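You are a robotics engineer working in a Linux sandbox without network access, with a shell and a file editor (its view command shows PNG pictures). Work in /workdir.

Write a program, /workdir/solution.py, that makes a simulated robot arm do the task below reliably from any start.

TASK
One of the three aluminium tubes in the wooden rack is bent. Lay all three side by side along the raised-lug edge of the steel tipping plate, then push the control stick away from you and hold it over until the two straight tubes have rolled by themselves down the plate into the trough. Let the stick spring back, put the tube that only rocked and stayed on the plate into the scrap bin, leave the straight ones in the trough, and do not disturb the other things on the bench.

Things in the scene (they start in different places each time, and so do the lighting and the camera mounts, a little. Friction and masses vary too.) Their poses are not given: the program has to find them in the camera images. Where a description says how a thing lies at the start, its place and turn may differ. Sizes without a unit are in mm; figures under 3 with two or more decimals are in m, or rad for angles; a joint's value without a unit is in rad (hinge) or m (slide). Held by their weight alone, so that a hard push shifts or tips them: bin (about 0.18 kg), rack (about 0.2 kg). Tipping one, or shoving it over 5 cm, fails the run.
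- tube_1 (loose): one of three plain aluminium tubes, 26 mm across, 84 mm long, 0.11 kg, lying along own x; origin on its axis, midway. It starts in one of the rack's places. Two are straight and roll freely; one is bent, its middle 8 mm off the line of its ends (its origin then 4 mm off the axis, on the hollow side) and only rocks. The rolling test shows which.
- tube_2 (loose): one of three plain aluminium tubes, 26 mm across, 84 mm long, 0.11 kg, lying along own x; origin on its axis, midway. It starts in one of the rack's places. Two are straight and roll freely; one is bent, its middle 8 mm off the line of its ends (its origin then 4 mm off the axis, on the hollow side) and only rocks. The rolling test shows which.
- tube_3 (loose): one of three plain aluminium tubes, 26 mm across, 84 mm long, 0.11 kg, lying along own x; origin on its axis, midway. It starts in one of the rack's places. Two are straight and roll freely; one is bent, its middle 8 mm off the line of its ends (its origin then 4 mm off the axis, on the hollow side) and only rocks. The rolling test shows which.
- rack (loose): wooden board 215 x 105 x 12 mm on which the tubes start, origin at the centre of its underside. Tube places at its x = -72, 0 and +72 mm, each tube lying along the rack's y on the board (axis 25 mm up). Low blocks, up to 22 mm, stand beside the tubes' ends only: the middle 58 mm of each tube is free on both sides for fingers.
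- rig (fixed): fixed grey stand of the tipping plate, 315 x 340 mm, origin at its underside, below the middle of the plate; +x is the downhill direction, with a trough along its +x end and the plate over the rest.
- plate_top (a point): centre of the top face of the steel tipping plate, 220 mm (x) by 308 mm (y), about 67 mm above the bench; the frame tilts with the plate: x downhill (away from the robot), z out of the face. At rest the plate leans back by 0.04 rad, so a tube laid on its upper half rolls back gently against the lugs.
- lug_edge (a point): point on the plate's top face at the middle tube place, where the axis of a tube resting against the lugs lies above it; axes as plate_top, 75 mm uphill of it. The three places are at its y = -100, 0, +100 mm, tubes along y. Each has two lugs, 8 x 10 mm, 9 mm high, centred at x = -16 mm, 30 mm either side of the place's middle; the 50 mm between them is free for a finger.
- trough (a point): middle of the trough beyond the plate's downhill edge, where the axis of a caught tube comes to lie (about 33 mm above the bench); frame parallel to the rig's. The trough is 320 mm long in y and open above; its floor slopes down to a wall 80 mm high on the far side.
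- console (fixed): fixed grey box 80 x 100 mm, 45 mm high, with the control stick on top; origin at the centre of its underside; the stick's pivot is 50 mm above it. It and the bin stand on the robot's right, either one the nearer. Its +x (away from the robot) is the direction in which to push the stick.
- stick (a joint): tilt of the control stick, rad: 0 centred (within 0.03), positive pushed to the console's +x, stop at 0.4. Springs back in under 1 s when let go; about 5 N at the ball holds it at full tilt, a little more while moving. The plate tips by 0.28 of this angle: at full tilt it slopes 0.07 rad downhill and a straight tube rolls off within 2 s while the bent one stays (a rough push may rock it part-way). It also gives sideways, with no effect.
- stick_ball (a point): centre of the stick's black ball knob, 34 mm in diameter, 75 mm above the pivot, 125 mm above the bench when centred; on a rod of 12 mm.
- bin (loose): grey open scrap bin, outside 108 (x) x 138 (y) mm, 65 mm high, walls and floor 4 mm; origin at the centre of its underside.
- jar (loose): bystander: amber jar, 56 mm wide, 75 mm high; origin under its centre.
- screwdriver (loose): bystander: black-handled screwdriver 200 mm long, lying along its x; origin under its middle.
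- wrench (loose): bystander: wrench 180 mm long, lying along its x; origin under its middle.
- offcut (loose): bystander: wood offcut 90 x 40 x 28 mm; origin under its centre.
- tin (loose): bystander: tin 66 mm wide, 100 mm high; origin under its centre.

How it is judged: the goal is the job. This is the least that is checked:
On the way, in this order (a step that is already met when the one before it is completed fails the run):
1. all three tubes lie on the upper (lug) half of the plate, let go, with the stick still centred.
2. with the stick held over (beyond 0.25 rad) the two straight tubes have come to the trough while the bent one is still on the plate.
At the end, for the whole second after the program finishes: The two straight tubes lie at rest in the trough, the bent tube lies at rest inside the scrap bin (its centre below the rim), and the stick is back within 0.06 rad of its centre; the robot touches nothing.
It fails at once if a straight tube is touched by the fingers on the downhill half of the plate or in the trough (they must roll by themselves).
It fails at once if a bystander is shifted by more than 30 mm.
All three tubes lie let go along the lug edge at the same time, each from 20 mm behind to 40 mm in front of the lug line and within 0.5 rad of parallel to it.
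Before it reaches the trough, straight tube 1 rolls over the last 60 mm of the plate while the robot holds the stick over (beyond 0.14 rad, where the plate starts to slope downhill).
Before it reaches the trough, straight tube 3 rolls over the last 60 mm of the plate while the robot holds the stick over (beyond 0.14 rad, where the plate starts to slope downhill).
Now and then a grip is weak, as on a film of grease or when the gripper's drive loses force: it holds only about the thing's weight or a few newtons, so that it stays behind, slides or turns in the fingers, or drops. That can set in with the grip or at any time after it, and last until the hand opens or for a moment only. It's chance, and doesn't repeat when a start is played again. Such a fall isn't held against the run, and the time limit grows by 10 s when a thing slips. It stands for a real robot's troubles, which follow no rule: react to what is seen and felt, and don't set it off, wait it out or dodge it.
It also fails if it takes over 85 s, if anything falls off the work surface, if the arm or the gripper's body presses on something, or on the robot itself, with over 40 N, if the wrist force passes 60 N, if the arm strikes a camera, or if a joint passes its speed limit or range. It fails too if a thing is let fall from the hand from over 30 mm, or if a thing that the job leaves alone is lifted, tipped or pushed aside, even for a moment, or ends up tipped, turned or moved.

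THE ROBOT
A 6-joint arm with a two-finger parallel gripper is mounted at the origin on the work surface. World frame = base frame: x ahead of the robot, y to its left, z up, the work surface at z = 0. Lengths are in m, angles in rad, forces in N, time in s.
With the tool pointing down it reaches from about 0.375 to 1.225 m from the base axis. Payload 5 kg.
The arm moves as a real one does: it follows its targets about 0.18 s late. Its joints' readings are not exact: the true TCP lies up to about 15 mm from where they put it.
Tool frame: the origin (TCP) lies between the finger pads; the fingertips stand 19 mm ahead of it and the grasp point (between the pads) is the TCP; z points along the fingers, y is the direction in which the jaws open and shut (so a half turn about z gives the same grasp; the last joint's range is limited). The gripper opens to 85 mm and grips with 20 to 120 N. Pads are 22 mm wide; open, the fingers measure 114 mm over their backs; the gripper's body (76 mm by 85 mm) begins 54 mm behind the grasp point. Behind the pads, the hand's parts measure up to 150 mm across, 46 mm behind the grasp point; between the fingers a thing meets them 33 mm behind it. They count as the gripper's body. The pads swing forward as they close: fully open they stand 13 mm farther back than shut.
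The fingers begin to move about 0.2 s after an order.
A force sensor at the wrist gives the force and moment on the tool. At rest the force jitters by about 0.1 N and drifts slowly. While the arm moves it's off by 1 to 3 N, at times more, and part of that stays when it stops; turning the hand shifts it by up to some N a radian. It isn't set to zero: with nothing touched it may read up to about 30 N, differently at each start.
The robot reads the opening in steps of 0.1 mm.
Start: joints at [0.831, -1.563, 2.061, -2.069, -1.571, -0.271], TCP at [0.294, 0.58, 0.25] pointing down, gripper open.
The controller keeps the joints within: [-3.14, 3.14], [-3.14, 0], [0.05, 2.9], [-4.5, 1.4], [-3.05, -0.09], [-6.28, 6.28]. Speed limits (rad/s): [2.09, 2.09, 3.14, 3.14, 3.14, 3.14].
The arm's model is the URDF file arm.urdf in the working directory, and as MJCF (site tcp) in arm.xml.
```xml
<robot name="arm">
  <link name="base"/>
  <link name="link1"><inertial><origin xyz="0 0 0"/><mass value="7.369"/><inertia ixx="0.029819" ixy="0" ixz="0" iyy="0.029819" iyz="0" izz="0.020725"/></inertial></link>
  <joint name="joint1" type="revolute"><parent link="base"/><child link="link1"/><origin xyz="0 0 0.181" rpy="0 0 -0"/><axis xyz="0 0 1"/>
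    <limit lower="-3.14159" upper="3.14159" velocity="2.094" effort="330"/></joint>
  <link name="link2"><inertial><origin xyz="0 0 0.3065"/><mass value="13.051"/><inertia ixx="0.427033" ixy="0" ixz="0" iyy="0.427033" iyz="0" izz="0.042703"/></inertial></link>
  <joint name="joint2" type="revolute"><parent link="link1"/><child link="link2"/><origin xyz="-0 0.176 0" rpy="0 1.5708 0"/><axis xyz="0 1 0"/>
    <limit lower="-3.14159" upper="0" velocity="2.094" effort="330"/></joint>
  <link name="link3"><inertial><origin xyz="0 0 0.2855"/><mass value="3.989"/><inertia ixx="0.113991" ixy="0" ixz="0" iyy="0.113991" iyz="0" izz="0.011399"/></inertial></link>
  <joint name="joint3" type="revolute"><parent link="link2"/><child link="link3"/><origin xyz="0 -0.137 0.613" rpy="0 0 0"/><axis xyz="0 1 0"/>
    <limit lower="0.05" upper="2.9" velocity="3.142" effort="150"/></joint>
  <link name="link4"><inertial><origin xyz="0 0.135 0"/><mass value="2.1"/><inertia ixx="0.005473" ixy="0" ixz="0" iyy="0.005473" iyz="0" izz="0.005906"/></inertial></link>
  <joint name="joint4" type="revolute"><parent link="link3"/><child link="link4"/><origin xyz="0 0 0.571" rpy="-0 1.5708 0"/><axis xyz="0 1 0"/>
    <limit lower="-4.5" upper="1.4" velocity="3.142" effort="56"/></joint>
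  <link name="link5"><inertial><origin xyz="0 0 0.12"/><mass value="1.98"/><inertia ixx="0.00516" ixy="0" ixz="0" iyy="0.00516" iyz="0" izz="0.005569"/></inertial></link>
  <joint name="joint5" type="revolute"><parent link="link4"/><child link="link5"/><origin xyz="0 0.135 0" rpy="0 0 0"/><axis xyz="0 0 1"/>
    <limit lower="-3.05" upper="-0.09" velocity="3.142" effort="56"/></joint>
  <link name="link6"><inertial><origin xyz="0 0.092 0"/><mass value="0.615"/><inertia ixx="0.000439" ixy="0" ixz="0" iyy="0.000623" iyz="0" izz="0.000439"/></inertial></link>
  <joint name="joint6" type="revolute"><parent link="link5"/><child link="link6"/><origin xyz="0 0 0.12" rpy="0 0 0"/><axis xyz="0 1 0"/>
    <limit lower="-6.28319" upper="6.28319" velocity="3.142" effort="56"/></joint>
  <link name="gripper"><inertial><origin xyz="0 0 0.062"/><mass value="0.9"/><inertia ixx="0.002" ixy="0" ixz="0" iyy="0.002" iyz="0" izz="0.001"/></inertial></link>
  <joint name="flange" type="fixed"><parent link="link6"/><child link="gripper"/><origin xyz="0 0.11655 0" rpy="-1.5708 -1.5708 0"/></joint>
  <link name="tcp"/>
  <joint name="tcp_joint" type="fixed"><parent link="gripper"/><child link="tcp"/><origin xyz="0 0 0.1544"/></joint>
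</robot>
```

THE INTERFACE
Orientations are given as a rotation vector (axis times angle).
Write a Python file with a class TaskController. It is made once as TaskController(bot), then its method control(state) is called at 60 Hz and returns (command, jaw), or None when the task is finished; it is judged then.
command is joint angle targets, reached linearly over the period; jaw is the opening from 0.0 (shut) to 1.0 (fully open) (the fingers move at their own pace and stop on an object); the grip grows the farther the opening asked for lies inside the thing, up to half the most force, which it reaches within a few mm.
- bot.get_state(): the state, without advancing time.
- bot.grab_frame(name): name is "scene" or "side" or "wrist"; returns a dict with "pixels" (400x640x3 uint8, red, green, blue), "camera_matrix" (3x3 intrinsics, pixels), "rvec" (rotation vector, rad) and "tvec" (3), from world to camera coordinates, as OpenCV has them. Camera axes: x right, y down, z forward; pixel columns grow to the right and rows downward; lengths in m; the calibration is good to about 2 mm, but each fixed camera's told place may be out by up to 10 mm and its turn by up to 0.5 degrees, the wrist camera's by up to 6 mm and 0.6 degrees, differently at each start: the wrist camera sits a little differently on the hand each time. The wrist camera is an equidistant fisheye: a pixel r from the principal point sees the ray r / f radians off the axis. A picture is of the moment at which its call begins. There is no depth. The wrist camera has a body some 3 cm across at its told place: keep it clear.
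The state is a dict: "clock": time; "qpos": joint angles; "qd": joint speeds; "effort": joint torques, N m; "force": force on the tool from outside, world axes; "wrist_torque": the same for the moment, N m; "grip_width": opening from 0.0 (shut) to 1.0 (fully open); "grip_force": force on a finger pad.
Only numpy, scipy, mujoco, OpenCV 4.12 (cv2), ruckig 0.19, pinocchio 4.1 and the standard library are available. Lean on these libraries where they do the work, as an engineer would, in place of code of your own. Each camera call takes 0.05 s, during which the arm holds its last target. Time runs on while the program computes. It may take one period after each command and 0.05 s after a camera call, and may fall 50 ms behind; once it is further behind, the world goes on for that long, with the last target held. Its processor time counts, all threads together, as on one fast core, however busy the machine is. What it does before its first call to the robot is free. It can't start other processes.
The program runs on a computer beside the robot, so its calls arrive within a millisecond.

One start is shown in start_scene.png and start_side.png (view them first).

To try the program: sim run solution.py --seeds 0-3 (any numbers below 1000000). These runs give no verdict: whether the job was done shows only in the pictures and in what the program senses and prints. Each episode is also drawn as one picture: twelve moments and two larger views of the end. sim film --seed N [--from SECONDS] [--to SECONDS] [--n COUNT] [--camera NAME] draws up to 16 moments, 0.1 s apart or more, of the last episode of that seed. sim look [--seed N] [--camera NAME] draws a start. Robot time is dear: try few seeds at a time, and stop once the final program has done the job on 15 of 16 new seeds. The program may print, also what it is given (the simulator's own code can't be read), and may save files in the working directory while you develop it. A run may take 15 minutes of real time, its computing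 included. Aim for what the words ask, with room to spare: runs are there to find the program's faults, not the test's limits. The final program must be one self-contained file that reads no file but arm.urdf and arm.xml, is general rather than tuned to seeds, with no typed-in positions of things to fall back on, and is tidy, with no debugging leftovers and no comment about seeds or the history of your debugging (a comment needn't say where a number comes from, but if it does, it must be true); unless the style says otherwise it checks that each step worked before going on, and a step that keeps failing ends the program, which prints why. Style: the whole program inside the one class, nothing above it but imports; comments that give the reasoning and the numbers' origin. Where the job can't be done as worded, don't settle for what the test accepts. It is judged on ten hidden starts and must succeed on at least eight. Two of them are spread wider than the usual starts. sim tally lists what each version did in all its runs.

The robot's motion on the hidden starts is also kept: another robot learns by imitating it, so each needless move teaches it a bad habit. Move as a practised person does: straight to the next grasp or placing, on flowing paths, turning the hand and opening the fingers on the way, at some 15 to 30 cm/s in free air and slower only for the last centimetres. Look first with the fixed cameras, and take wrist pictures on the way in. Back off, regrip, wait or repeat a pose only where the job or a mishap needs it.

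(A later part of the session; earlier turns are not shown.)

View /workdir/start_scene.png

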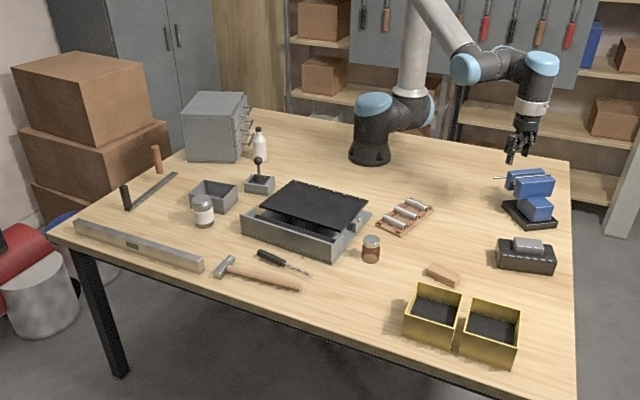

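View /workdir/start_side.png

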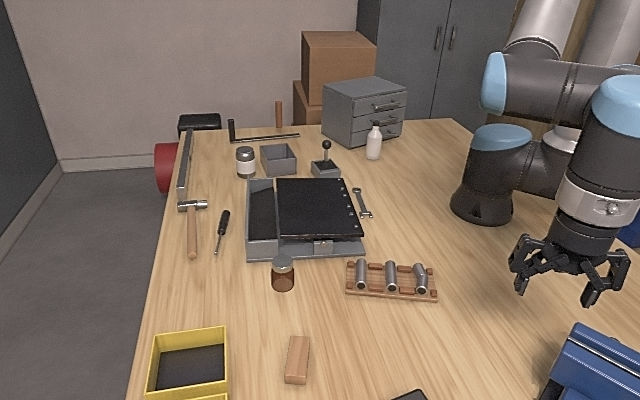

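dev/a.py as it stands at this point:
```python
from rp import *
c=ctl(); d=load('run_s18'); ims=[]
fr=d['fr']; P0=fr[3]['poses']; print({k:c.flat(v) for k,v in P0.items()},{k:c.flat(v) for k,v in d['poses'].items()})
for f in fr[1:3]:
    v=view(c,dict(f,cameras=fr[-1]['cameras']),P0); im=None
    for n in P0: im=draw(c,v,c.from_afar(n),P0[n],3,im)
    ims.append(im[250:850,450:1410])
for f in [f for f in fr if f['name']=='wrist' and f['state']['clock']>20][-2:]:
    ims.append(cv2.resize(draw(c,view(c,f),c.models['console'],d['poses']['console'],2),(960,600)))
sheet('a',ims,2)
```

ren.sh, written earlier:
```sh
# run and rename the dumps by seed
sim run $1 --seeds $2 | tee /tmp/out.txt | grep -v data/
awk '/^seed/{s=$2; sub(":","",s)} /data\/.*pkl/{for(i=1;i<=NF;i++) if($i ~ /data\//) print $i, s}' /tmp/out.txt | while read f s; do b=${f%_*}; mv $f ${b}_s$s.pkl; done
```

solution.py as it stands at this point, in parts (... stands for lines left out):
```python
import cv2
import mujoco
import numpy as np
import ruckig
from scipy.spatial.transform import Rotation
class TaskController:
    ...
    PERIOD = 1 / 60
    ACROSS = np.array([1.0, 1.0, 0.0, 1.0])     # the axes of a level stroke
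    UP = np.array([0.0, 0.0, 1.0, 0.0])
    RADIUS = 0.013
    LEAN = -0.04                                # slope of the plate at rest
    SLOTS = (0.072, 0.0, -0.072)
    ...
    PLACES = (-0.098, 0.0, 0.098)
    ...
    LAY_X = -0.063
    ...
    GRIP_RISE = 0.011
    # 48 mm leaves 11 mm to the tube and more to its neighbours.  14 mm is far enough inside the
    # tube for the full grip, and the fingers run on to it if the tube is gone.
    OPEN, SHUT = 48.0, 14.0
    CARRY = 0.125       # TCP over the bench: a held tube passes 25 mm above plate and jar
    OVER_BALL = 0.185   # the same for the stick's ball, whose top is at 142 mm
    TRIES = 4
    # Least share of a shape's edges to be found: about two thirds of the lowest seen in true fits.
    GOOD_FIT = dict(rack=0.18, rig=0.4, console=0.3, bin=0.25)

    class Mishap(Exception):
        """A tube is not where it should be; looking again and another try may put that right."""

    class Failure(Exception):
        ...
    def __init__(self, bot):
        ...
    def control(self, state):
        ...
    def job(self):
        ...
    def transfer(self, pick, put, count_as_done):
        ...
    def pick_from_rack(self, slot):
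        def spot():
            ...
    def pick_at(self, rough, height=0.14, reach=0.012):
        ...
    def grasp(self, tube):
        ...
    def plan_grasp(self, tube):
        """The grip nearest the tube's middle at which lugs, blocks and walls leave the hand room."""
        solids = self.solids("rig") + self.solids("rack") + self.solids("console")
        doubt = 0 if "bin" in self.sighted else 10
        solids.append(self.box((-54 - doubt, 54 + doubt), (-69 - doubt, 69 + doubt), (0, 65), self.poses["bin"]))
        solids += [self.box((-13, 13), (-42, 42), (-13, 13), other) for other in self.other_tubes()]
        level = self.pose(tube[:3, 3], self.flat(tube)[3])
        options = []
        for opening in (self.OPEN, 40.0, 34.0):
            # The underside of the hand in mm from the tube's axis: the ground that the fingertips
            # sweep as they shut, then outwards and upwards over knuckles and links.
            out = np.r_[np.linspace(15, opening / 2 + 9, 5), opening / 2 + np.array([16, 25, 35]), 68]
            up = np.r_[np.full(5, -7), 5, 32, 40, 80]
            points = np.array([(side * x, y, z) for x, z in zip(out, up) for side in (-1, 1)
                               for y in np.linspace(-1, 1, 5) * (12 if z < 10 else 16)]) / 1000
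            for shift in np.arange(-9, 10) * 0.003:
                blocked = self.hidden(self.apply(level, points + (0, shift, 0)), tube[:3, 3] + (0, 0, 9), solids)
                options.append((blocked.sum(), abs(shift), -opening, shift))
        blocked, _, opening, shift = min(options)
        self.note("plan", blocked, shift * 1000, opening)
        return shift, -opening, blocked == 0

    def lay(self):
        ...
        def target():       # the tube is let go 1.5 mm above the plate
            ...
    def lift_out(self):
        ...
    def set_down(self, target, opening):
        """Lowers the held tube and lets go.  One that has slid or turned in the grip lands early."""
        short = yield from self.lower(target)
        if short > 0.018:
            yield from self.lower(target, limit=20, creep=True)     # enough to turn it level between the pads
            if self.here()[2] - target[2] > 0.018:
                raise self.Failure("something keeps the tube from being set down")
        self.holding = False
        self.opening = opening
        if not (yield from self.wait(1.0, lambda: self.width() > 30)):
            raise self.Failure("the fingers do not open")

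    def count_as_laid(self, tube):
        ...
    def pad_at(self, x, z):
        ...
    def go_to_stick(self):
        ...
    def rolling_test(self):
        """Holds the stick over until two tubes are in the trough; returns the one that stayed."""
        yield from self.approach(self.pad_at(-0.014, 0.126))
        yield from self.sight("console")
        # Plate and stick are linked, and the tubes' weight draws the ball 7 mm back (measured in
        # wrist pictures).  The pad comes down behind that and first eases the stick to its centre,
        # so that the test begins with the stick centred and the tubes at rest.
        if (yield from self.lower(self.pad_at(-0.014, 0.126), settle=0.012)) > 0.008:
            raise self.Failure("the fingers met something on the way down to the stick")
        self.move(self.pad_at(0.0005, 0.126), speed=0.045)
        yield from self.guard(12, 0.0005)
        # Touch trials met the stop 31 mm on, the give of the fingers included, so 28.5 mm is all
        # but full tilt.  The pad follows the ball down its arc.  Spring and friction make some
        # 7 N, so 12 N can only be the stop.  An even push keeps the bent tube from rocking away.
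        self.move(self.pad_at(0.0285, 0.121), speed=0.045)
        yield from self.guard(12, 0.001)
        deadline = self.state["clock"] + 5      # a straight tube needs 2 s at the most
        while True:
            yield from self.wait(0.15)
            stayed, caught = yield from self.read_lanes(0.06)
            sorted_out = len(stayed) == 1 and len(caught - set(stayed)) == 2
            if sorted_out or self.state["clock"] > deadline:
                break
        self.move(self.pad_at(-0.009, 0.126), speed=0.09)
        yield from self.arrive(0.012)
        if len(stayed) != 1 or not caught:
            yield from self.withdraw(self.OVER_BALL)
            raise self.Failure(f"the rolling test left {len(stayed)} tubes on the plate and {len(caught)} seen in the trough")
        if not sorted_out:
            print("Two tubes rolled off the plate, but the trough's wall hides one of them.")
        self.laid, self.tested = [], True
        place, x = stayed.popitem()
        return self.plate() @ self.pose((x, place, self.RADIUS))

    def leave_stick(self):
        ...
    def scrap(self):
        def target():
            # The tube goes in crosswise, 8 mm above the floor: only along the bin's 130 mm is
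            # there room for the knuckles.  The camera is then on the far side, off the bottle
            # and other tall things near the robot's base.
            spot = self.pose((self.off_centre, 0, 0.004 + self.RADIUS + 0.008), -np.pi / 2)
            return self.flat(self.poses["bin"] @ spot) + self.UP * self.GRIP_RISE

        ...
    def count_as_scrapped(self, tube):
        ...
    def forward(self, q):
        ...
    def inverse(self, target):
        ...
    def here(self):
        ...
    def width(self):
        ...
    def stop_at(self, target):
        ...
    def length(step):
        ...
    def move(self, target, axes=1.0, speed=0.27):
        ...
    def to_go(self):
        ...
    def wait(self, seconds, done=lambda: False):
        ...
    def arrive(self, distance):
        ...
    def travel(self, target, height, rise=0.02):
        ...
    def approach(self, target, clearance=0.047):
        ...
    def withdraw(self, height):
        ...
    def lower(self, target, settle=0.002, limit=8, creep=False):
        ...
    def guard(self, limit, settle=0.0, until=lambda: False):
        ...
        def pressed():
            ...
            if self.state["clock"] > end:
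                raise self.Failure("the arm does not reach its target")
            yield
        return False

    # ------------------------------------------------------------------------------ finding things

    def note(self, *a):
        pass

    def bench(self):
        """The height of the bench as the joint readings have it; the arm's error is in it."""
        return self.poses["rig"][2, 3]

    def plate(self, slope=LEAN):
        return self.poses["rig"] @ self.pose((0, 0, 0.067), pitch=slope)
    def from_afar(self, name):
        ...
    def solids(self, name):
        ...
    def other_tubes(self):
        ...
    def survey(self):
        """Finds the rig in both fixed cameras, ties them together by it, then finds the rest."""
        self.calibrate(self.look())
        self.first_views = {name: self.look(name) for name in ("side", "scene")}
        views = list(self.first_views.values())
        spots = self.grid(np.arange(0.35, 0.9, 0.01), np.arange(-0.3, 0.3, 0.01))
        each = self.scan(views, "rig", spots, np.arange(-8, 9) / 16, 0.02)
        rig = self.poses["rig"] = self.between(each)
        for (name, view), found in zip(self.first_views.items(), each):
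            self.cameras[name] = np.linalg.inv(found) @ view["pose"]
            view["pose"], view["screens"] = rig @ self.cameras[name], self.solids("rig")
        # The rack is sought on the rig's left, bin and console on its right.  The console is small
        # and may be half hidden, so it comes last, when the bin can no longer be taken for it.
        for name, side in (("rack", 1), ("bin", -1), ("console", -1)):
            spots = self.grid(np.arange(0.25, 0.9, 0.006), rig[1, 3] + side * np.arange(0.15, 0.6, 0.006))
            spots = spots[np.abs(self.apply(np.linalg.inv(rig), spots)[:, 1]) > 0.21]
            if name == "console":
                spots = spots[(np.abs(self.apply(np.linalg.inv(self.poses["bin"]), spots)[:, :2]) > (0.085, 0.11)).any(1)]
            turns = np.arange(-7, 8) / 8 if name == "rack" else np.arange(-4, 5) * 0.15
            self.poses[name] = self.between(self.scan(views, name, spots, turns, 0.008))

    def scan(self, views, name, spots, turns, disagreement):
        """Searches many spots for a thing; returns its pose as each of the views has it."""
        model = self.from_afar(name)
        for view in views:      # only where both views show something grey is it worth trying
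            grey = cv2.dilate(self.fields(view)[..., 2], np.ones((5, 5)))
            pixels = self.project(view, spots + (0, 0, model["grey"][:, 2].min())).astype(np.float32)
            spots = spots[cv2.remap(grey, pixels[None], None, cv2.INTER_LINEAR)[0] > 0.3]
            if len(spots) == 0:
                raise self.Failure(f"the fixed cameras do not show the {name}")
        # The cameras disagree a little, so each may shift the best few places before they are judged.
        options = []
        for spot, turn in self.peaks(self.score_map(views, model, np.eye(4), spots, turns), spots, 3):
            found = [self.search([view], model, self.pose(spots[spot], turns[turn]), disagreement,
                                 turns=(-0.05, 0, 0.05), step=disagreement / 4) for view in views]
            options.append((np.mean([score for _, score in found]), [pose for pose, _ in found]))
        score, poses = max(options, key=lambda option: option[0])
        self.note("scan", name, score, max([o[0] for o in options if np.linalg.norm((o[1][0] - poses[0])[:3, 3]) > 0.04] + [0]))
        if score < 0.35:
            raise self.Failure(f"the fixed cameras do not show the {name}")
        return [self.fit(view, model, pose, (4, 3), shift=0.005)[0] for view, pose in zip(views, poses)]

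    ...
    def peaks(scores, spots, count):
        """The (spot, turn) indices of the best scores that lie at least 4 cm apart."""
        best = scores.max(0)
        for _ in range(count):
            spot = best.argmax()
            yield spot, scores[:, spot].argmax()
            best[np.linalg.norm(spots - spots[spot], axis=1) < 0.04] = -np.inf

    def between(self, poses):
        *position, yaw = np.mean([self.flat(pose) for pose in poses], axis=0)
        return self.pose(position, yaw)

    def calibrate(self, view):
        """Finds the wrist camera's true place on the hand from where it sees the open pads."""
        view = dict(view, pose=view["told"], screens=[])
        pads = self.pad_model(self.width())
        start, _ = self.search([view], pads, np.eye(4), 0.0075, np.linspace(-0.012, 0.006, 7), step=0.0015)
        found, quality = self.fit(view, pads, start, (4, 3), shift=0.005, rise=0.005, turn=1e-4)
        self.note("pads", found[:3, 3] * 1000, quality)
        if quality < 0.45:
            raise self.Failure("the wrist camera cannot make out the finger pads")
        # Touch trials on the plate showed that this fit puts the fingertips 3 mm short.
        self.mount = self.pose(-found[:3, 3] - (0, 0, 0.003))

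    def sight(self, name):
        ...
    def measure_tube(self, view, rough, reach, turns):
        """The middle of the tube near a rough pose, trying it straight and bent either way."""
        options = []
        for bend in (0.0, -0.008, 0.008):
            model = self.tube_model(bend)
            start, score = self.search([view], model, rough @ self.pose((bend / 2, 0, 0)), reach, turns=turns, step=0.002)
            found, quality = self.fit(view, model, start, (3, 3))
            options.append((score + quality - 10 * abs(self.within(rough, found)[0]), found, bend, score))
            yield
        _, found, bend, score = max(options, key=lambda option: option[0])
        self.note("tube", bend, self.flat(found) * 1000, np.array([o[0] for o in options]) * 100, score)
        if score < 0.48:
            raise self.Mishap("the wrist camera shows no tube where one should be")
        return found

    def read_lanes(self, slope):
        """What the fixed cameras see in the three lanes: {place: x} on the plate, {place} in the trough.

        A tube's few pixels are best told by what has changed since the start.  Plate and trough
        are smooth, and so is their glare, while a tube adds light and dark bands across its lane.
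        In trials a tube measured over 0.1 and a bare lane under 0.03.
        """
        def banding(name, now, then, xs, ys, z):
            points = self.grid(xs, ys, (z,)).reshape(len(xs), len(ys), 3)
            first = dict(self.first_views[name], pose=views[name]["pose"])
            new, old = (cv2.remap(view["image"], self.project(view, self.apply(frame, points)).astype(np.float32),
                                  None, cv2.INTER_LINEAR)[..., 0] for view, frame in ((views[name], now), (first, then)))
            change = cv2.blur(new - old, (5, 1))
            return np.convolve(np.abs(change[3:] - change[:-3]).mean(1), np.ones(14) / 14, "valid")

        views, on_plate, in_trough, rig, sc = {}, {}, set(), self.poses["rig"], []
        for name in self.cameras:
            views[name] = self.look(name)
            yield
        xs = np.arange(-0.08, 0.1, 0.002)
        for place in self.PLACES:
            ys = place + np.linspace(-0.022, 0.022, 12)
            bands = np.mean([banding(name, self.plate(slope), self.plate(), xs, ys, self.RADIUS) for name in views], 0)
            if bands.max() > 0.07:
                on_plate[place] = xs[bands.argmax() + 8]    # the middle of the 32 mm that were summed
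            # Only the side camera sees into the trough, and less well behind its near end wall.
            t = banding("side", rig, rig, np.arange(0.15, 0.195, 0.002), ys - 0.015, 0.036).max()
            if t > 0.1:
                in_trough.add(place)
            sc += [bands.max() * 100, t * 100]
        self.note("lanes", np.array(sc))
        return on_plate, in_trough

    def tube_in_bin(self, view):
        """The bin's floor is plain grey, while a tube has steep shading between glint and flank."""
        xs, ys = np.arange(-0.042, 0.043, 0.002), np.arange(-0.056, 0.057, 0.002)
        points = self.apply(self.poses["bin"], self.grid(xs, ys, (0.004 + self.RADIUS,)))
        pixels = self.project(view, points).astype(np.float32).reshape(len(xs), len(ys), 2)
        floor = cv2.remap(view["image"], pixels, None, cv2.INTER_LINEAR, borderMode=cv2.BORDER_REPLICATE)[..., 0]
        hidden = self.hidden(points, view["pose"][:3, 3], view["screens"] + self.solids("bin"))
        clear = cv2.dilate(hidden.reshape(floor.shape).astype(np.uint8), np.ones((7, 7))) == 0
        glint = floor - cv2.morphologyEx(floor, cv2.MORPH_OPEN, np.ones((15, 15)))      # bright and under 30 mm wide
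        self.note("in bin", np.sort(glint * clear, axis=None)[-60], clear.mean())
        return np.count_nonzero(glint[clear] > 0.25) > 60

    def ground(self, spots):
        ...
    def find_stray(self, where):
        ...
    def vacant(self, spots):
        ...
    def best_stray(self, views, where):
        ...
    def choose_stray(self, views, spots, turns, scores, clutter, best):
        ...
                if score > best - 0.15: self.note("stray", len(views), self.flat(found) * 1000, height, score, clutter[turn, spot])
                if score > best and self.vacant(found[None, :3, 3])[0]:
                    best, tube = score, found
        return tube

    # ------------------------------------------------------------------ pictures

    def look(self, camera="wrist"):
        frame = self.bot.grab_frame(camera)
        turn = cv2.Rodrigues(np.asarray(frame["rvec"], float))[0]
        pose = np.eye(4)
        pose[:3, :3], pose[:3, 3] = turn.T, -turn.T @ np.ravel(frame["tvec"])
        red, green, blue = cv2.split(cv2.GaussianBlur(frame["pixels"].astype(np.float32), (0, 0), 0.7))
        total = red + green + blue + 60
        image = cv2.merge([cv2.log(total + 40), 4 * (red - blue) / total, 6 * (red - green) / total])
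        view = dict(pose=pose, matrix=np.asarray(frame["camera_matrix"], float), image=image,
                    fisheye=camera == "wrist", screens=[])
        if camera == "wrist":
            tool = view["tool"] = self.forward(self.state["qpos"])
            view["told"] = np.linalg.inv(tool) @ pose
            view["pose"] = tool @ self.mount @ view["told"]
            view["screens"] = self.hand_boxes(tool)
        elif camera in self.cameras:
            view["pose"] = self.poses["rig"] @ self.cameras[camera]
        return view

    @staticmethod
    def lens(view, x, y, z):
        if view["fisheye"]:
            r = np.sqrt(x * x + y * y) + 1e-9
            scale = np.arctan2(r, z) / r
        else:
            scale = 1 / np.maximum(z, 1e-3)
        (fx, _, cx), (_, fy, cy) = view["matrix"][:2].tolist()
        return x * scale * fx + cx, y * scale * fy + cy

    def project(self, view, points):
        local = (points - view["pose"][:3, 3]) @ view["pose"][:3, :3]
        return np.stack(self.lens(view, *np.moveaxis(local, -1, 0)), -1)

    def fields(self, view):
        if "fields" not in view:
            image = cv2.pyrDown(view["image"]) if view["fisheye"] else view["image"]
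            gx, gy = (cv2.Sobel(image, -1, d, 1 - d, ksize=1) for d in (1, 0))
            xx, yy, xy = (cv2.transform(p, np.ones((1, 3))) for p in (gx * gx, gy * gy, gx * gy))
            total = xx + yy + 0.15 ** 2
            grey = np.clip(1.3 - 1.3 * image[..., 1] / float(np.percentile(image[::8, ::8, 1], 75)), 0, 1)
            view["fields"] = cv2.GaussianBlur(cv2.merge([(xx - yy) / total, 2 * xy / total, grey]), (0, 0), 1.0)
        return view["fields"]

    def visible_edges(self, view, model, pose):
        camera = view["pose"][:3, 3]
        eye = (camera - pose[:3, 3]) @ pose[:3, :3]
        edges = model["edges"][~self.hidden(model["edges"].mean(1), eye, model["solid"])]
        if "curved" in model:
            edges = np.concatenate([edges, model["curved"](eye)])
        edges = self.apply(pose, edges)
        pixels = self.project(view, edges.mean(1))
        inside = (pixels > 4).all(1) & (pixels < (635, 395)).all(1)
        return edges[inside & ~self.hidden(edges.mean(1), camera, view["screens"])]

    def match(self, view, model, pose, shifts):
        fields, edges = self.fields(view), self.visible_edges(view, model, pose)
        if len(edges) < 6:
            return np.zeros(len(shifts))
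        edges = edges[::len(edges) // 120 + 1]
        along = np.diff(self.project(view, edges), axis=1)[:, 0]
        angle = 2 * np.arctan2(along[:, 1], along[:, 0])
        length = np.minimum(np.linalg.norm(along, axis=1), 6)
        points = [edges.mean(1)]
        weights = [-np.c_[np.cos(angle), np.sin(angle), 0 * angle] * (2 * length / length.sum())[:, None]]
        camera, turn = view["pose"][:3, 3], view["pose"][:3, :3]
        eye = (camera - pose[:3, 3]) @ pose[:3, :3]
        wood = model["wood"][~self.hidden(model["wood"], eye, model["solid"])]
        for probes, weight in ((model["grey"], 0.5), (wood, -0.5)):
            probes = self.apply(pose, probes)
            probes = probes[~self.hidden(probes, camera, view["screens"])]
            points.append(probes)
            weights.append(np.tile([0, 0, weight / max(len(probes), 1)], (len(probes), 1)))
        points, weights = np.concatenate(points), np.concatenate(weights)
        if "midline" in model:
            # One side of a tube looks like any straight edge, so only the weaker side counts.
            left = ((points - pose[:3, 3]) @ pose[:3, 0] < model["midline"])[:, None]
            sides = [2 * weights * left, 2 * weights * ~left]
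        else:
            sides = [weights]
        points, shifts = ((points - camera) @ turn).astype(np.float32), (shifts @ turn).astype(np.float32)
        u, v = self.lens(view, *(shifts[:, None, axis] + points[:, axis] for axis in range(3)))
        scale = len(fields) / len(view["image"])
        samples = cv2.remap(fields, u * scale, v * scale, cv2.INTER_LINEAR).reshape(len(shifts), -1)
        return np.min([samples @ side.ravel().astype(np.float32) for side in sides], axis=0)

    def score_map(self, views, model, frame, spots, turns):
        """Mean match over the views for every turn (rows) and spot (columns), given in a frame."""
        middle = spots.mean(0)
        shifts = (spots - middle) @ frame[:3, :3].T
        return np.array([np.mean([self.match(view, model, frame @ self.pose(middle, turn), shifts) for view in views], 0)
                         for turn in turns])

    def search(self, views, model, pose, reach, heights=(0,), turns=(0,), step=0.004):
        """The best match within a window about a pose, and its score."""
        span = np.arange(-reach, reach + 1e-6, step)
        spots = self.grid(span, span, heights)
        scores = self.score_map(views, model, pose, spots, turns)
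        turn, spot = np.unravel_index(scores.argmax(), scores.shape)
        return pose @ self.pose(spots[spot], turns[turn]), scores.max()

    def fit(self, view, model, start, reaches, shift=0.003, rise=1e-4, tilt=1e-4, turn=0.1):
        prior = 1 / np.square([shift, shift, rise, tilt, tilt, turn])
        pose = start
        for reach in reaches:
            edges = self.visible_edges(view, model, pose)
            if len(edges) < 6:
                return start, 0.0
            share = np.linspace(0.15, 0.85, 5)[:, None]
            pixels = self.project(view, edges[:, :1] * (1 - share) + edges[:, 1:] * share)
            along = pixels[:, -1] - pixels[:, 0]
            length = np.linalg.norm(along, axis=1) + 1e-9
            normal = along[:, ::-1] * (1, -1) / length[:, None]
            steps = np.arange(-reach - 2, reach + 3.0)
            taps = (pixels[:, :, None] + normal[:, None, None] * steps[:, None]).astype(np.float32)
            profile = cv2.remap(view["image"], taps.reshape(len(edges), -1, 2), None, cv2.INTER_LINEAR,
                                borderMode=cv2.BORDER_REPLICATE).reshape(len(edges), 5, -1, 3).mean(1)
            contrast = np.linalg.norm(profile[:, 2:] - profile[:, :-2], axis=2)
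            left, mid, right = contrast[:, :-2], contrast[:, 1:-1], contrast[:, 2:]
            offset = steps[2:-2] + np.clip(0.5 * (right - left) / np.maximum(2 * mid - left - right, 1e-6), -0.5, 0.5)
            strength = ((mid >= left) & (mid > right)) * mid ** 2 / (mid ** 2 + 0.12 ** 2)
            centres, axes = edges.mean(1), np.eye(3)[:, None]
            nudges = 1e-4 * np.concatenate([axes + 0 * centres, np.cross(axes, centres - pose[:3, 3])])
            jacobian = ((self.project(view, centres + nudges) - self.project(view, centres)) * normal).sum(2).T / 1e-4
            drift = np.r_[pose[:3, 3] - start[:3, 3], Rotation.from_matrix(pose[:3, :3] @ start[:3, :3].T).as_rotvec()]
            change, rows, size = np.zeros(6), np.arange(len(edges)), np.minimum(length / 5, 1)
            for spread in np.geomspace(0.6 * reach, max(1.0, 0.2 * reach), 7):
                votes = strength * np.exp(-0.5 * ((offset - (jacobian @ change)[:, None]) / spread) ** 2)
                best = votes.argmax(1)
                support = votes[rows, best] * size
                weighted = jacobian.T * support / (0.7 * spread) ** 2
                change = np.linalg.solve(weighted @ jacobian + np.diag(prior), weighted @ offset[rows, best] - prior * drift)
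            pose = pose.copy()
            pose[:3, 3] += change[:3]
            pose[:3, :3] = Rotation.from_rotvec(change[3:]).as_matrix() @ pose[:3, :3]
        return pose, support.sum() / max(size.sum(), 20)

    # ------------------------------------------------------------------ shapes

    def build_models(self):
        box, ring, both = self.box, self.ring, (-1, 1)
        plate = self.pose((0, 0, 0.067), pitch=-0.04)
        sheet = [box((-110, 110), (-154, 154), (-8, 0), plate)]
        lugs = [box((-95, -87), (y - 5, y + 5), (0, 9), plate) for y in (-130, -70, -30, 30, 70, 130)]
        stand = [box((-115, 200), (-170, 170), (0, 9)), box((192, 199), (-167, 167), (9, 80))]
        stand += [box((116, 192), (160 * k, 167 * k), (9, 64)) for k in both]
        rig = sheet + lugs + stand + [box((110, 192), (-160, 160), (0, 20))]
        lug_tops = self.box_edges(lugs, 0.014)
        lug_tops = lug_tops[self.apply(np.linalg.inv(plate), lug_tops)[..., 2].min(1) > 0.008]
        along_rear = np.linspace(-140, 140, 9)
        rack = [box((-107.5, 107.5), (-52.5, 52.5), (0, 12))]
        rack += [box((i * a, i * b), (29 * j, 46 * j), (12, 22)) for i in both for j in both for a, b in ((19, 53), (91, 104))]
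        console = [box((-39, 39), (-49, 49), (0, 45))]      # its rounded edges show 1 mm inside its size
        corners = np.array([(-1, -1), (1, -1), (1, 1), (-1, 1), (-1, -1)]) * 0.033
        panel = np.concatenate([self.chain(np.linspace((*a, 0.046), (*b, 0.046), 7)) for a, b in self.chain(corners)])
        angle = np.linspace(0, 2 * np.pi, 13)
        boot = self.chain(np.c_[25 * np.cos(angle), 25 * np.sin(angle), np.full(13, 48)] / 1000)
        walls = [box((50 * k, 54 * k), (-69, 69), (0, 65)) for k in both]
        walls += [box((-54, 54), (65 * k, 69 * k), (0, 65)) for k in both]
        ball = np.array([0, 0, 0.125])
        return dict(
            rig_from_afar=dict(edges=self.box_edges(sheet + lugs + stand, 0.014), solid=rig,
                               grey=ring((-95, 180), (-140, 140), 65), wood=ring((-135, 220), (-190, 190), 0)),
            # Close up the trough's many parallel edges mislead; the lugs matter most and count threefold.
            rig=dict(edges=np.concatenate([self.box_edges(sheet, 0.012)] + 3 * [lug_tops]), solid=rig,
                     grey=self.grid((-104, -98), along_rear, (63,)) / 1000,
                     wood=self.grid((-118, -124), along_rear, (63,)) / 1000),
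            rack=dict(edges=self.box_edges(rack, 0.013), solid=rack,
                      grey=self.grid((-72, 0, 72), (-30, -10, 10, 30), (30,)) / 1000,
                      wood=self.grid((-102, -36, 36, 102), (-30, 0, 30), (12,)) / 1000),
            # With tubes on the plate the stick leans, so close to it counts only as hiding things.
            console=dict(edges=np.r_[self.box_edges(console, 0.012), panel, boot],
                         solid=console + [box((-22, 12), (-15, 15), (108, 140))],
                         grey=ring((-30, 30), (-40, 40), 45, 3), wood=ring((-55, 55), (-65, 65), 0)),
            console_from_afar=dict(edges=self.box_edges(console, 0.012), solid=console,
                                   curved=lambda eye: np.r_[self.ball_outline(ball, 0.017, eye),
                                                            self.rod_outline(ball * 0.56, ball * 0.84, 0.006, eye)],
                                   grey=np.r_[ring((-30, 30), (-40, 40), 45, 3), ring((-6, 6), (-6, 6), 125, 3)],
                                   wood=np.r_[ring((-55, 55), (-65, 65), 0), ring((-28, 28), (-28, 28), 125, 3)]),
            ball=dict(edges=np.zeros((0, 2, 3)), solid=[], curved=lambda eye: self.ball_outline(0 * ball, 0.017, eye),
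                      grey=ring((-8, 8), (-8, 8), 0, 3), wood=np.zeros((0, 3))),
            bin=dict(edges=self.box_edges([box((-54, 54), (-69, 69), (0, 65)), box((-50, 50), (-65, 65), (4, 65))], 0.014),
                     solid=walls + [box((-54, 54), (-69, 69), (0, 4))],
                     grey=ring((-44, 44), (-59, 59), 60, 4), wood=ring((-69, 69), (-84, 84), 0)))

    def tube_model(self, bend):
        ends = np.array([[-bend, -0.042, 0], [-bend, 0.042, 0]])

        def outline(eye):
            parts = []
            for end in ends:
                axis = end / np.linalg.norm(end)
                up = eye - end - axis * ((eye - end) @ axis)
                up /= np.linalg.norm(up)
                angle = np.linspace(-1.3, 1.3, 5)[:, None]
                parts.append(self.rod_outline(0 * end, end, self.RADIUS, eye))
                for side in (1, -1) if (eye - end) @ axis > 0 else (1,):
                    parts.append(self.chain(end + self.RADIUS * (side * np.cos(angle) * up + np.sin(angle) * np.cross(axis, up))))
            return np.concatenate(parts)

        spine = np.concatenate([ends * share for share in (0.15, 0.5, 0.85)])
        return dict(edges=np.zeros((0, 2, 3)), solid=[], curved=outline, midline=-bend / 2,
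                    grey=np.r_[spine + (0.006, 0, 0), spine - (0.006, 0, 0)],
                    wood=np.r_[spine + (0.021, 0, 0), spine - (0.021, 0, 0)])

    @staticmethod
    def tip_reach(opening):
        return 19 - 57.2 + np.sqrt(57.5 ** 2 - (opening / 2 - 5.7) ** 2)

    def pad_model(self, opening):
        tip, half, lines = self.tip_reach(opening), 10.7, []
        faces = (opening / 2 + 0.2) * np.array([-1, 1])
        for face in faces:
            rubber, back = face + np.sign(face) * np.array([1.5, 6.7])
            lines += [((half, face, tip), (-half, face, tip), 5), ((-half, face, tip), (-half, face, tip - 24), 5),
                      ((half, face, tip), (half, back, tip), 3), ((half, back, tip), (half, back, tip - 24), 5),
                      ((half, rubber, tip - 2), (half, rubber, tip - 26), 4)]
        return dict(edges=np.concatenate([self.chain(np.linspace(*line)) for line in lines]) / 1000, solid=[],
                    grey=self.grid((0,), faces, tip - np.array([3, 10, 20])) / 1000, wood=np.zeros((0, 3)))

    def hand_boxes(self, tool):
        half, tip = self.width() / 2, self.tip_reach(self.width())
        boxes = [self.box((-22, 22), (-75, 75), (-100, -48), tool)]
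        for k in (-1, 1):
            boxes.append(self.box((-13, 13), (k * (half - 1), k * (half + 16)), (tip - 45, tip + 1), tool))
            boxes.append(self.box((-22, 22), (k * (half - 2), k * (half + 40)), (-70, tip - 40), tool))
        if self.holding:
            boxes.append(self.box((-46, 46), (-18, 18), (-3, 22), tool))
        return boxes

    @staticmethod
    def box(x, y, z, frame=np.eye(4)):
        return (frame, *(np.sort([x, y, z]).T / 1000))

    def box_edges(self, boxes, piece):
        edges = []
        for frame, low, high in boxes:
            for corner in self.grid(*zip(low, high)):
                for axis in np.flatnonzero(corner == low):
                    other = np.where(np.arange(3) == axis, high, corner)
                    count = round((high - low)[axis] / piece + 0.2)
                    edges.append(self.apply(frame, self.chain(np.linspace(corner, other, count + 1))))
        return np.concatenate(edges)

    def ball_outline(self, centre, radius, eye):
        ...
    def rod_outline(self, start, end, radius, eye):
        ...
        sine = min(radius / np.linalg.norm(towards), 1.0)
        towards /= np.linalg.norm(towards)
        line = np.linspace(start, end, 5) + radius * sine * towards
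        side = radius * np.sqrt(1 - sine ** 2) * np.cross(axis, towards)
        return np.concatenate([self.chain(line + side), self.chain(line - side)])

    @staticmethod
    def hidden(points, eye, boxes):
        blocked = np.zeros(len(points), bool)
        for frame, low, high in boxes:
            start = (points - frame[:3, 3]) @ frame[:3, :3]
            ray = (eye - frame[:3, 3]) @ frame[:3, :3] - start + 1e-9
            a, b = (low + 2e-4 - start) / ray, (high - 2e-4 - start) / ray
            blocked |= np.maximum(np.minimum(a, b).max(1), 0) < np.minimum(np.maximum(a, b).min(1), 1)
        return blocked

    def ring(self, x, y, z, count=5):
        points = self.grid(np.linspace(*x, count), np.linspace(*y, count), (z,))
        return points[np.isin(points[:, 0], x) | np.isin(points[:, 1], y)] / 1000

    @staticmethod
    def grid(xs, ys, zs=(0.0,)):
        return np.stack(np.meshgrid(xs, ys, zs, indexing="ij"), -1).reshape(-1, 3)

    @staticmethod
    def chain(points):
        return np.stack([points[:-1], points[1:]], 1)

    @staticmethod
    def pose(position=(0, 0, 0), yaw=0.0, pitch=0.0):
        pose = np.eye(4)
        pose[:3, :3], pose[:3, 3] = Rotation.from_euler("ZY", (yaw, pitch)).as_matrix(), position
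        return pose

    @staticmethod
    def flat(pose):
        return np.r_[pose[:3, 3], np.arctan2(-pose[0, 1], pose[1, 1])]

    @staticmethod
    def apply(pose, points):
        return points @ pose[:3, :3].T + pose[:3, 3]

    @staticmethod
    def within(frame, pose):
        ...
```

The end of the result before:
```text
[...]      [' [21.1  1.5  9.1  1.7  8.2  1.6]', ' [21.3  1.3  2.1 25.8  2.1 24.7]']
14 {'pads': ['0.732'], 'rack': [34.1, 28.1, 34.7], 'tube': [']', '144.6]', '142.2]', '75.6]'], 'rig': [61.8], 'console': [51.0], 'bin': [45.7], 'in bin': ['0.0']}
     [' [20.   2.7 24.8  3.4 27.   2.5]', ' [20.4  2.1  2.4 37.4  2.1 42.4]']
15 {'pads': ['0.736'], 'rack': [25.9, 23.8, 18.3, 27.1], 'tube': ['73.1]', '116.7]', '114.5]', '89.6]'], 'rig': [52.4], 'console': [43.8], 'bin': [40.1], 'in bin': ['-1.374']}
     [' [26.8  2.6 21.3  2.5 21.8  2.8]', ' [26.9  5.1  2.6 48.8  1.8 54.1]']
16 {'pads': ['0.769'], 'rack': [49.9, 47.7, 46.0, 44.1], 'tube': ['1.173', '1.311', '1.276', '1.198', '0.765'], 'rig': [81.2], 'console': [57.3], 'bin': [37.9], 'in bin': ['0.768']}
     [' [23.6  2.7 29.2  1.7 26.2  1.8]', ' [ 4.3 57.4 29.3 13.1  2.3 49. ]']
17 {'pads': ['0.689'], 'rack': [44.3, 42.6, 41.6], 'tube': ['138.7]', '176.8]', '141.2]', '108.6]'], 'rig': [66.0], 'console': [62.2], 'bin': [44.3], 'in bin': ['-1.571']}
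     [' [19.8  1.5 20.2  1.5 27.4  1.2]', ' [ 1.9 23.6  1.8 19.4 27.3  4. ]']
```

```bash
cd /workdir && cat > dev/tidy.py <<'E'
import re
s=open('dev/solution_notes.py').read()
def rep(a,b):
    global s
    assert s.count(a)==1,(s.count(a),a)
    s=s.replace(a,b)
rep('''    def note(self, *a):
        pass

''','')
s=re.sub(r'^ *(if score > best - 0.15: )?self\.note\(.*\n','',s,flags=re.M)
s=re.sub(r'^    # -{20,} (.*)$',lambda m:'    # '+'-'*(93-len(m[1]))+' '+m[1],s,flags=re.M)
rep("# Least share of a shape's edges to be found: about two thirds of the lowest seen in true fits.",
    "# Least share of a shape's edges to be found, set below the lowest that true fits reached in trials.")
rep('''            # there room for the knuckles.  The camera is then on the far side, off the bottle
            # and other tall things near the robot's base.
''','''            # there room for the knuckles.  The camera is then on the far side, away from any
            # tall things near the robot's base.
''')
rep('''        solids.append(self.box((-54 - doubt, 54 + doubt), (-69 - doubt, 69 + doubt), (0, 65), self.poses["bin"]))
''','''        half_x, half_y = 54 + doubt, 69 + doubt
        solids.append(self.box((-half_x, half_x), (-half_y, half_y), (0, 65), self.poses["bin"]))
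''')
rep('''        doubt = 0 if "bin" in self.sighted else 10
''','''        doubt = 0 if "bin" in self.sighted else 10      # the fixed cameras' error
''')
rep('''            raise self.Failure(f"the rolling test left {len(stayed)} tubes on the plate and {len(caught)} seen in the trough")
''','''            raise self.Failure(f"the rolling test left {len(stayed)} tubes on the plate "
                               f"and {len(caught)} seen in the trough")
''')
rep('''            yield from self.lower(target, limit=20, creep=True)     # enough to turn it level between the pads
''','''            # 20 N is enough to turn it level between the pads.
            yield from self.lower(target, limit=20, creep=True)
''')
rep('''                spots = spots[(np.abs(self.apply(np.linalg.inv(self.poses["bin"]), spots)[:, :2]) > (0.085, 0.11)).any(1)]
''','''                from_bin = np.abs(self.apply(np.linalg.inv(self.poses["bin"]), spots)[:, :2])
                spots = spots[(from_bin > (0.085, 0.11)).any(1)]
''')
rep('''        spots = self.grid(np.arange(0.35, 0.9, 0.01), np.arange(-0.3, 0.3, 0.01))
''','''        spots = self.grid(np.arange(0.35, 0.9, 0.01), np.arange(-0.3, 0.3, 0.01))   # the bench ahead
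''')
rep('''        if score < 0.35:
''','''        if score < 0.35:        # true finds scored over 0.5 in trials
''')
rep('''    def between(self, poses):
''','''    def between(self, poses):
        """The level pose midway between several."""
''')
rep('''        if quality < 0.45:
''','''        if quality < 0.45:      # true fits reached 0.68 or more in trials
''')
rep('''            start, score = self.search([view], model, rough @ self.pose((bend / 2, 0, 0)), reach, turns=turns, step=0.002)
            found, quality = self.fit(view, model, start, (3, 3))
            options.append((score + quality - 10 * abs(self.within(rough, found)[0]), found, bend, score))
            yield
        _, found, bend, score = max(options, key=lambda option: option[0])
        if score < 0.48:
''','''            middle = rough @ self.pose((bend / 2, 0, 0))
            start, score = self.search([view], model, middle, reach, turns=turns, step=0.002)
            found, quality = self.fit(view, model, start, (3, 3))
            # Between fits that are alike, the one nearer to where the tube should be wins.
            options.append((score + quality - 10 * abs(self.within(rough, found)[0]), found, score))
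            yield
        _, found, score = max(options, key=lambda option: option[0])
        if score < 0.48:
''')
rep('''        In trials a tube measured over 0.1 and a bare lane under 0.03.
''','''        In trials a lane of the plate measured over 0.08 with a tube and under 0.05 without; one of
        the trough over 0.16 with a tube and nearly always under 0.07 without.
''')
rep('''            new, old = (cv2.remap(view["image"], self.project(view, self.apply(frame, points)).astype(np.float32),
                                  None, cv2.INTER_LINEAR)[..., 0] for view, frame in ((views[name], now), (first, then)))
            change = cv2.blur(new - old, (5, 1))
''','''            new = self.brightness(views[name], self.apply(now, points))
            old = self.brightness(first, self.apply(then, points))
            change = cv2.blur(new - old, (5, 1))
''')
rep('''        views, on_plate, in_trough, rig, sc = {}, {}, set(), self.poses["rig"], []
''','''        views, on_plate, in_trough, rig = {}, {}, set(), self.poses["rig"]
''')
rep('''            t = banding("side", rig, rig, np.arange(0.15, 0.195, 0.002), ys - 0.015, 0.036).max()
            if t > 0.1:
                in_trough.add(place)
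            sc += [bands.max() * 100, t * 100]
''','''            if banding("side", rig, rig, np.arange(0.15, 0.195, 0.002), ys - 0.015, 0.036).max() > 0.1:
                in_trough.add(place)
''')
rep('''        pixels = self.project(view, points).astype(np.float32).reshape(len(xs), len(ys), 2)
        floor = cv2.remap(view["image"], pixels, None, cv2.INTER_LINEAR, borderMode=cv2.BORDER_REPLICATE)[..., 0]
''','''        floor = self.brightness(view, points.reshape(len(xs), len(ys), 3))
''')
rep('''        glint = floor - cv2.morphologyEx(floor, cv2.MORPH_OPEN, np.ones((15, 15)))      # bright and under 30 mm wide
''','''        # A glint is bright and under 30 mm wide; 60 samples are a streak of 60 by 4 mm.
        glint = floor - cv2.morphologyEx(floor, cv2.MORPH_OPEN, np.ones((15, 15)))
''')
rep('''    def look(self, camera="wrist"):
''','''    def look(self, camera="wrist"):
        """Takes a picture and adds the camera's corrected pose and the boxes that screen its view.

        The channels are log brightness and two colour ratios, which change little with the light.
        The constants added keep the noise in dark parts from counting as contrast.
        """
''')
rep('''    def lens(view, x, y, z):
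''','''    def lens(view, x, y, z):
        """Pixel column and row of points given in the camera's frame."""
''')
rep('''    def fields(self, view):
''','''    def brightness(self, view, points):
        """The picture's log brightness at a sheet of points."""
        pixels = self.project(view, points).astype(np.float32)
        return cv2.remap(view["image"], pixels, None, cv2.INTER_LINEAR, borderMode=cv2.BORDER_REPLICATE)[..., 0]

    def fields(self, view):
        """Per pixel, the direction of any edge (cosine and sine of twice its angle) and the greyness.

        Doubling the angle makes light-on-dark and dark-on-light the same edge, and the strength
        levels off so that glare counts no more than a plain edge.  Grey is measured against the
        wooden bench, which fills much of every picture.  Wrist pictures are close-ups: half their
        size is enough, and widens the range over which an edge is caught.
        """
''')
rep('''    def visible_edges(self, view, model, pose):
''','''    def visible_edges(self, view, model, pose):
        """The pieces of a shape's edges that are in the picture and not hidden, as pairs of points."""
''')
rep('''    def match(self, view, model, pose, shifts):
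''','''    def match(self, view, model, pose, shifts):
        """Scores a shape at many shifts from a pose: edges running its way, grey on it, wood round it."""
''')
rep('''        edges = edges[::len(edges) // 120 + 1]
''','''        edges = edges[::len(edges) // 120 + 1]      # thinned out for speed
''')
rep('''        return np.array([np.mean([self.match(view, model, frame @ self.pose(middle, turn), shifts) for view in views], 0)
                         for turn in turns])
''','''        return np.mean([[self.match(view, model, frame @ self.pose(middle, turn), shifts) for turn in turns]
                        for view in views], axis=0)
''')
rep('''turn=0.1):
        prior =''','''turn=0.1):
        """Draws a shape onto the picture's edges; returns its pose and the share of its edges found.

        There is one pass for each reach, the pixels searched to either side of an edge.  The last
        four figures say how far (m, rad) the pose may be expected to lie from the start.
        """
        prior =''')
rep('''            share = np.linspace(0.15, 0.85, 5)[:, None]
''','''            # Find the peaks of contrast across each piece of edge, to a fraction of a pixel.
            share = np.linspace(0.15, 0.85, 5)[:, None]
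''')
rep('''            centres, axes = edges.mean(1), np.eye(3)[:, None]
''','''            # How far each piece moves across itself as the shape shifts and turns.
            centres, axes = edges.mean(1), np.eye(3)[:, None]
''')
rep('''            jacobian = ((self.project(view, centres + nudges) - self.project(view, centres)) * normal).sum(2).T / 1e-4
            drift = np.r_[pose[:3, 3] - start[:3, 3], Rotation.from_matrix(pose[:3, :3] @ start[:3, :3].T).as_rotvec()]
''','''            moved = self.project(view, centres + nudges) - self.project(view, centres)
            jacobian = (moved * normal).sum(2).T / 1e-4
            turned = Rotation.from_matrix(pose[:3, :3] @ start[:3, :3].T).as_rotvec()
            drift = np.r_[pose[:3, 3] - start[:3, 3], turned]
            # Least squares in which each piece picks the peak that best agrees with the rest.  The
            # tolerance narrows step by step, so that shadows and reflections drop out.
''')
rep('''                change = np.linalg.solve(weighted @ jacobian + np.diag(prior), weighted @ offset[rows, best] - prior * drift)
''','''                change = np.linalg.solve(weighted @ jacobian + np.diag(prior),
                                         weighted @ offset[rows, best] - prior * drift)
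''')
rep('''    def build_models(self):
''','''    def build_models(self):
        """The shapes that are looked for.

        Each has straight "edges", perhaps a "curved" outline that depends on the viewpoint, "solid"
        boxes that hide things, and probe points that should look "grey" (on it) or like "wood"
        (mostly beside it).  Sizes are the task's.  Those it does not give (the rig's foot and walls,
        the plate's thickness, the rack's blocks, the console's panel and boot) were measured in pictures.
        """
''')
rep("plate = self.pose((0, 0, 0.067), pitch=-0.04)","plate = self.pose((0, 0, 0.067), pitch=self.LEAN)")
rep('''        rack += [box((i * a, i * b), (29 * j, 46 * j), (12, 22)) for i in both for j in both for a, b in ((19, 53), (91, 104))]
''','''        rack += [box((i * a, i * b), (29 * j, 46 * j), (12, 22))
                 for i in both for j in both for a, b in ((19, 53), (91, 104))]
''')
rep('''        panel = np.concatenate([self.chain(np.linspace((*a, 0.046), (*b, 0.046), 7)) for a, b in self.chain(corners)])
''','''        panel = np.concatenate([self.chain(np.linspace((*a, 0.046), (*b, 0.046), 7))
                                for a, b in self.chain(corners)])
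''')
rep('''        ball = np.array([0, 0, 0.125])
''','''        bin_faces = [box((-54, 54), (-69, 69), (0, 65)), box((-50, 50), (-65, 65), (4, 65))]
        ball = np.array([0, 0, 0.125])
''')
rep('''self.box_edges([box((-54, 54), (-69, 69), (0, 65)), box((-50, 50), (-65, 65), (4, 65))], 0.014),
                     solid=walls''','''self.box_edges(bin_faces, 0.014), solid=walls''')
rep("# With tubes on the plate the stick leans, so close to it counts only as hiding things.",
    "# The stick leans once tubes lie on the plate, so the close-up shape leaves out its\n            # outline and keeps only a box for what the ball hides.")
rep('''            ball=dict(edges=np.zeros((0, 2, 3)), solid=[], curved=lambda eye: self.ball_outline(0 * ball, 0.017, eye),
''','''            ball=dict(edges=np.zeros((0, 2, 3)), solid=[],
                      curved=lambda eye: self.ball_outline(np.zeros(3), 0.017, eye),
''')
rep('''    def tube_model(self, bend):
''','''    def tube_model(self, bend):
        """A tube as two straight halves, its middle at the origin and `bend` off the line of its ends."""
''')
rep('''                for side in (1, -1) if (eye - end) @ axis > 0 else (1,):
                    parts.append(self.chain(end + self.RADIUS * (side * np.cos(angle) * up + np.sin(angle) * np.cross(axis, up))))
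''','''                # An end that faces the camera shows both arcs of its rim, the other only the near one.
                for side in (1, -1) if (eye - end) @ axis > 0 else (1,):
                    rim = side * np.cos(angle) * up + np.sin(angle) * np.cross(axis, up)
                    parts.append(self.chain(end + self.RADIUS * rim))
''')
rep('''    def tip_reach(opening):
''','''    def tip_reach(opening):
        """How far the fingertips stand ahead of the TCP.

        The pads swing on an arc; this one gives the stated 19 mm when shut and 13 mm less when open.
        """
''')
rep('''    def pad_model(self, opening):
''','''    def pad_model(self, opening):
        """The pads' edges in the tool frame.  Their half width (10.7), the rubber's and the pad's
        thickness (1.5, 6.7) and the play on the opening (0.2) were measured in wrist pictures."""
''')
rep('''    def hand_boxes(self, tool):
''','''    def hand_boxes(self, tool):
        """Generous boxes round body, fingers, links and any held tube: what the wrist camera cannot see past."""
''')
rep('''    def box(x, y, z, frame=np.eye(4)):
''','''    def box(x, y, z, frame=np.eye(4)):
        """A box from its ranges in mm, as (frame, low corner, high corner) in m."""
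''')
rep('''    def box_edges(self, boxes, piece):
''','''    def box_edges(self, boxes, piece):
        """The boxes' edges, cut into pieces of about the given length."""
''')
rep('''    def hidden(points, eye, boxes):
''','''    def hidden(points, eye, boxes):
        """Which points have a box between them and the eye.  The boxes are taken 0.2 mm small, so
        that a face does not hide its own edges."""
''')
rep('''    def ring(self, x, y, z, count=5):
''','''    def ring(self, x, y, z, count=5):
        """Points round the rim of a level rectangle given in mm."""
''')
rep('''    def chain(points):
''','''    def chain(points):
        """The pieces that join successive points."""
''')
rep('''    def flat(pose):
''','''    def flat(pose):
        """A pose as (x, y, z, yaw)."""
''')
open('solution.py','w').write(s)
E
python3 dev/tidy.py && python3 -m py_compile solution.py && grep -n "note\|seed\|debug" solution.py; awk 'length>118{print FILENAME": "FNR": "length}' solution.py; python3 -m pyflakes solution.py 2>&1 | head; python3 -c "
import numpy as np
f=lambda o:19 - 57.2 + np.sqrt(57.5 ** 2 - (o / 2 - 5.7) ** 2)
print(f(0),f(85))"; cat dev/off.py; cat dev/ren.sh
```

```text
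solution.py: 611: 119
19.0167807552994 5.981557238286655
from rp import *
import time
class Bot:
    def __init__(s,d): s.d=d
    def grab_frame(s,n): return s.d[n]
ims=[]
for sd in range(56):
    d=load('start_s%d'%sd); c=TaskController(Bot(d)); c.state=d['state']; L=[]; c.note=lambda *a:L.append(a); t=time.process_time(); c.survey()
    print(sd,'%.2f'%(time.process_time()-t),L[0][1].round(1),'%.2f'%L[0][2],' '.join('%s %.2f/%.2f'%a[1:] for a in L[1:]),[np.round(c.flat(T)[[0,1,3]],2).tolist() for T in c.poses.values()])
    v=c.first_views['side']; v['rgb']=d['side']['pixels']; v['screens']=[]; im=None
    for n,T in c.poses.items(): im=draw(c,v,c.from_afar(n),T,1,im)
    if sd>15: ims.append(im[120:330,220:460])
sheet('a',ims,8)
# run and rename the dumps by seed
sim run $1 --seeds $2 | tee /tmp/out.txt | grep -v data/
awk '/^seed/{s=$2; sub(":","",s)} /data\/.*pkl/{for(i=1;i<=NF;i++) if($i ~ /data\//) print $i, s}' /tmp/out.txt | while read f s; do b=${f%_*}; mv $f ${b}_s$s.pkl; done
```

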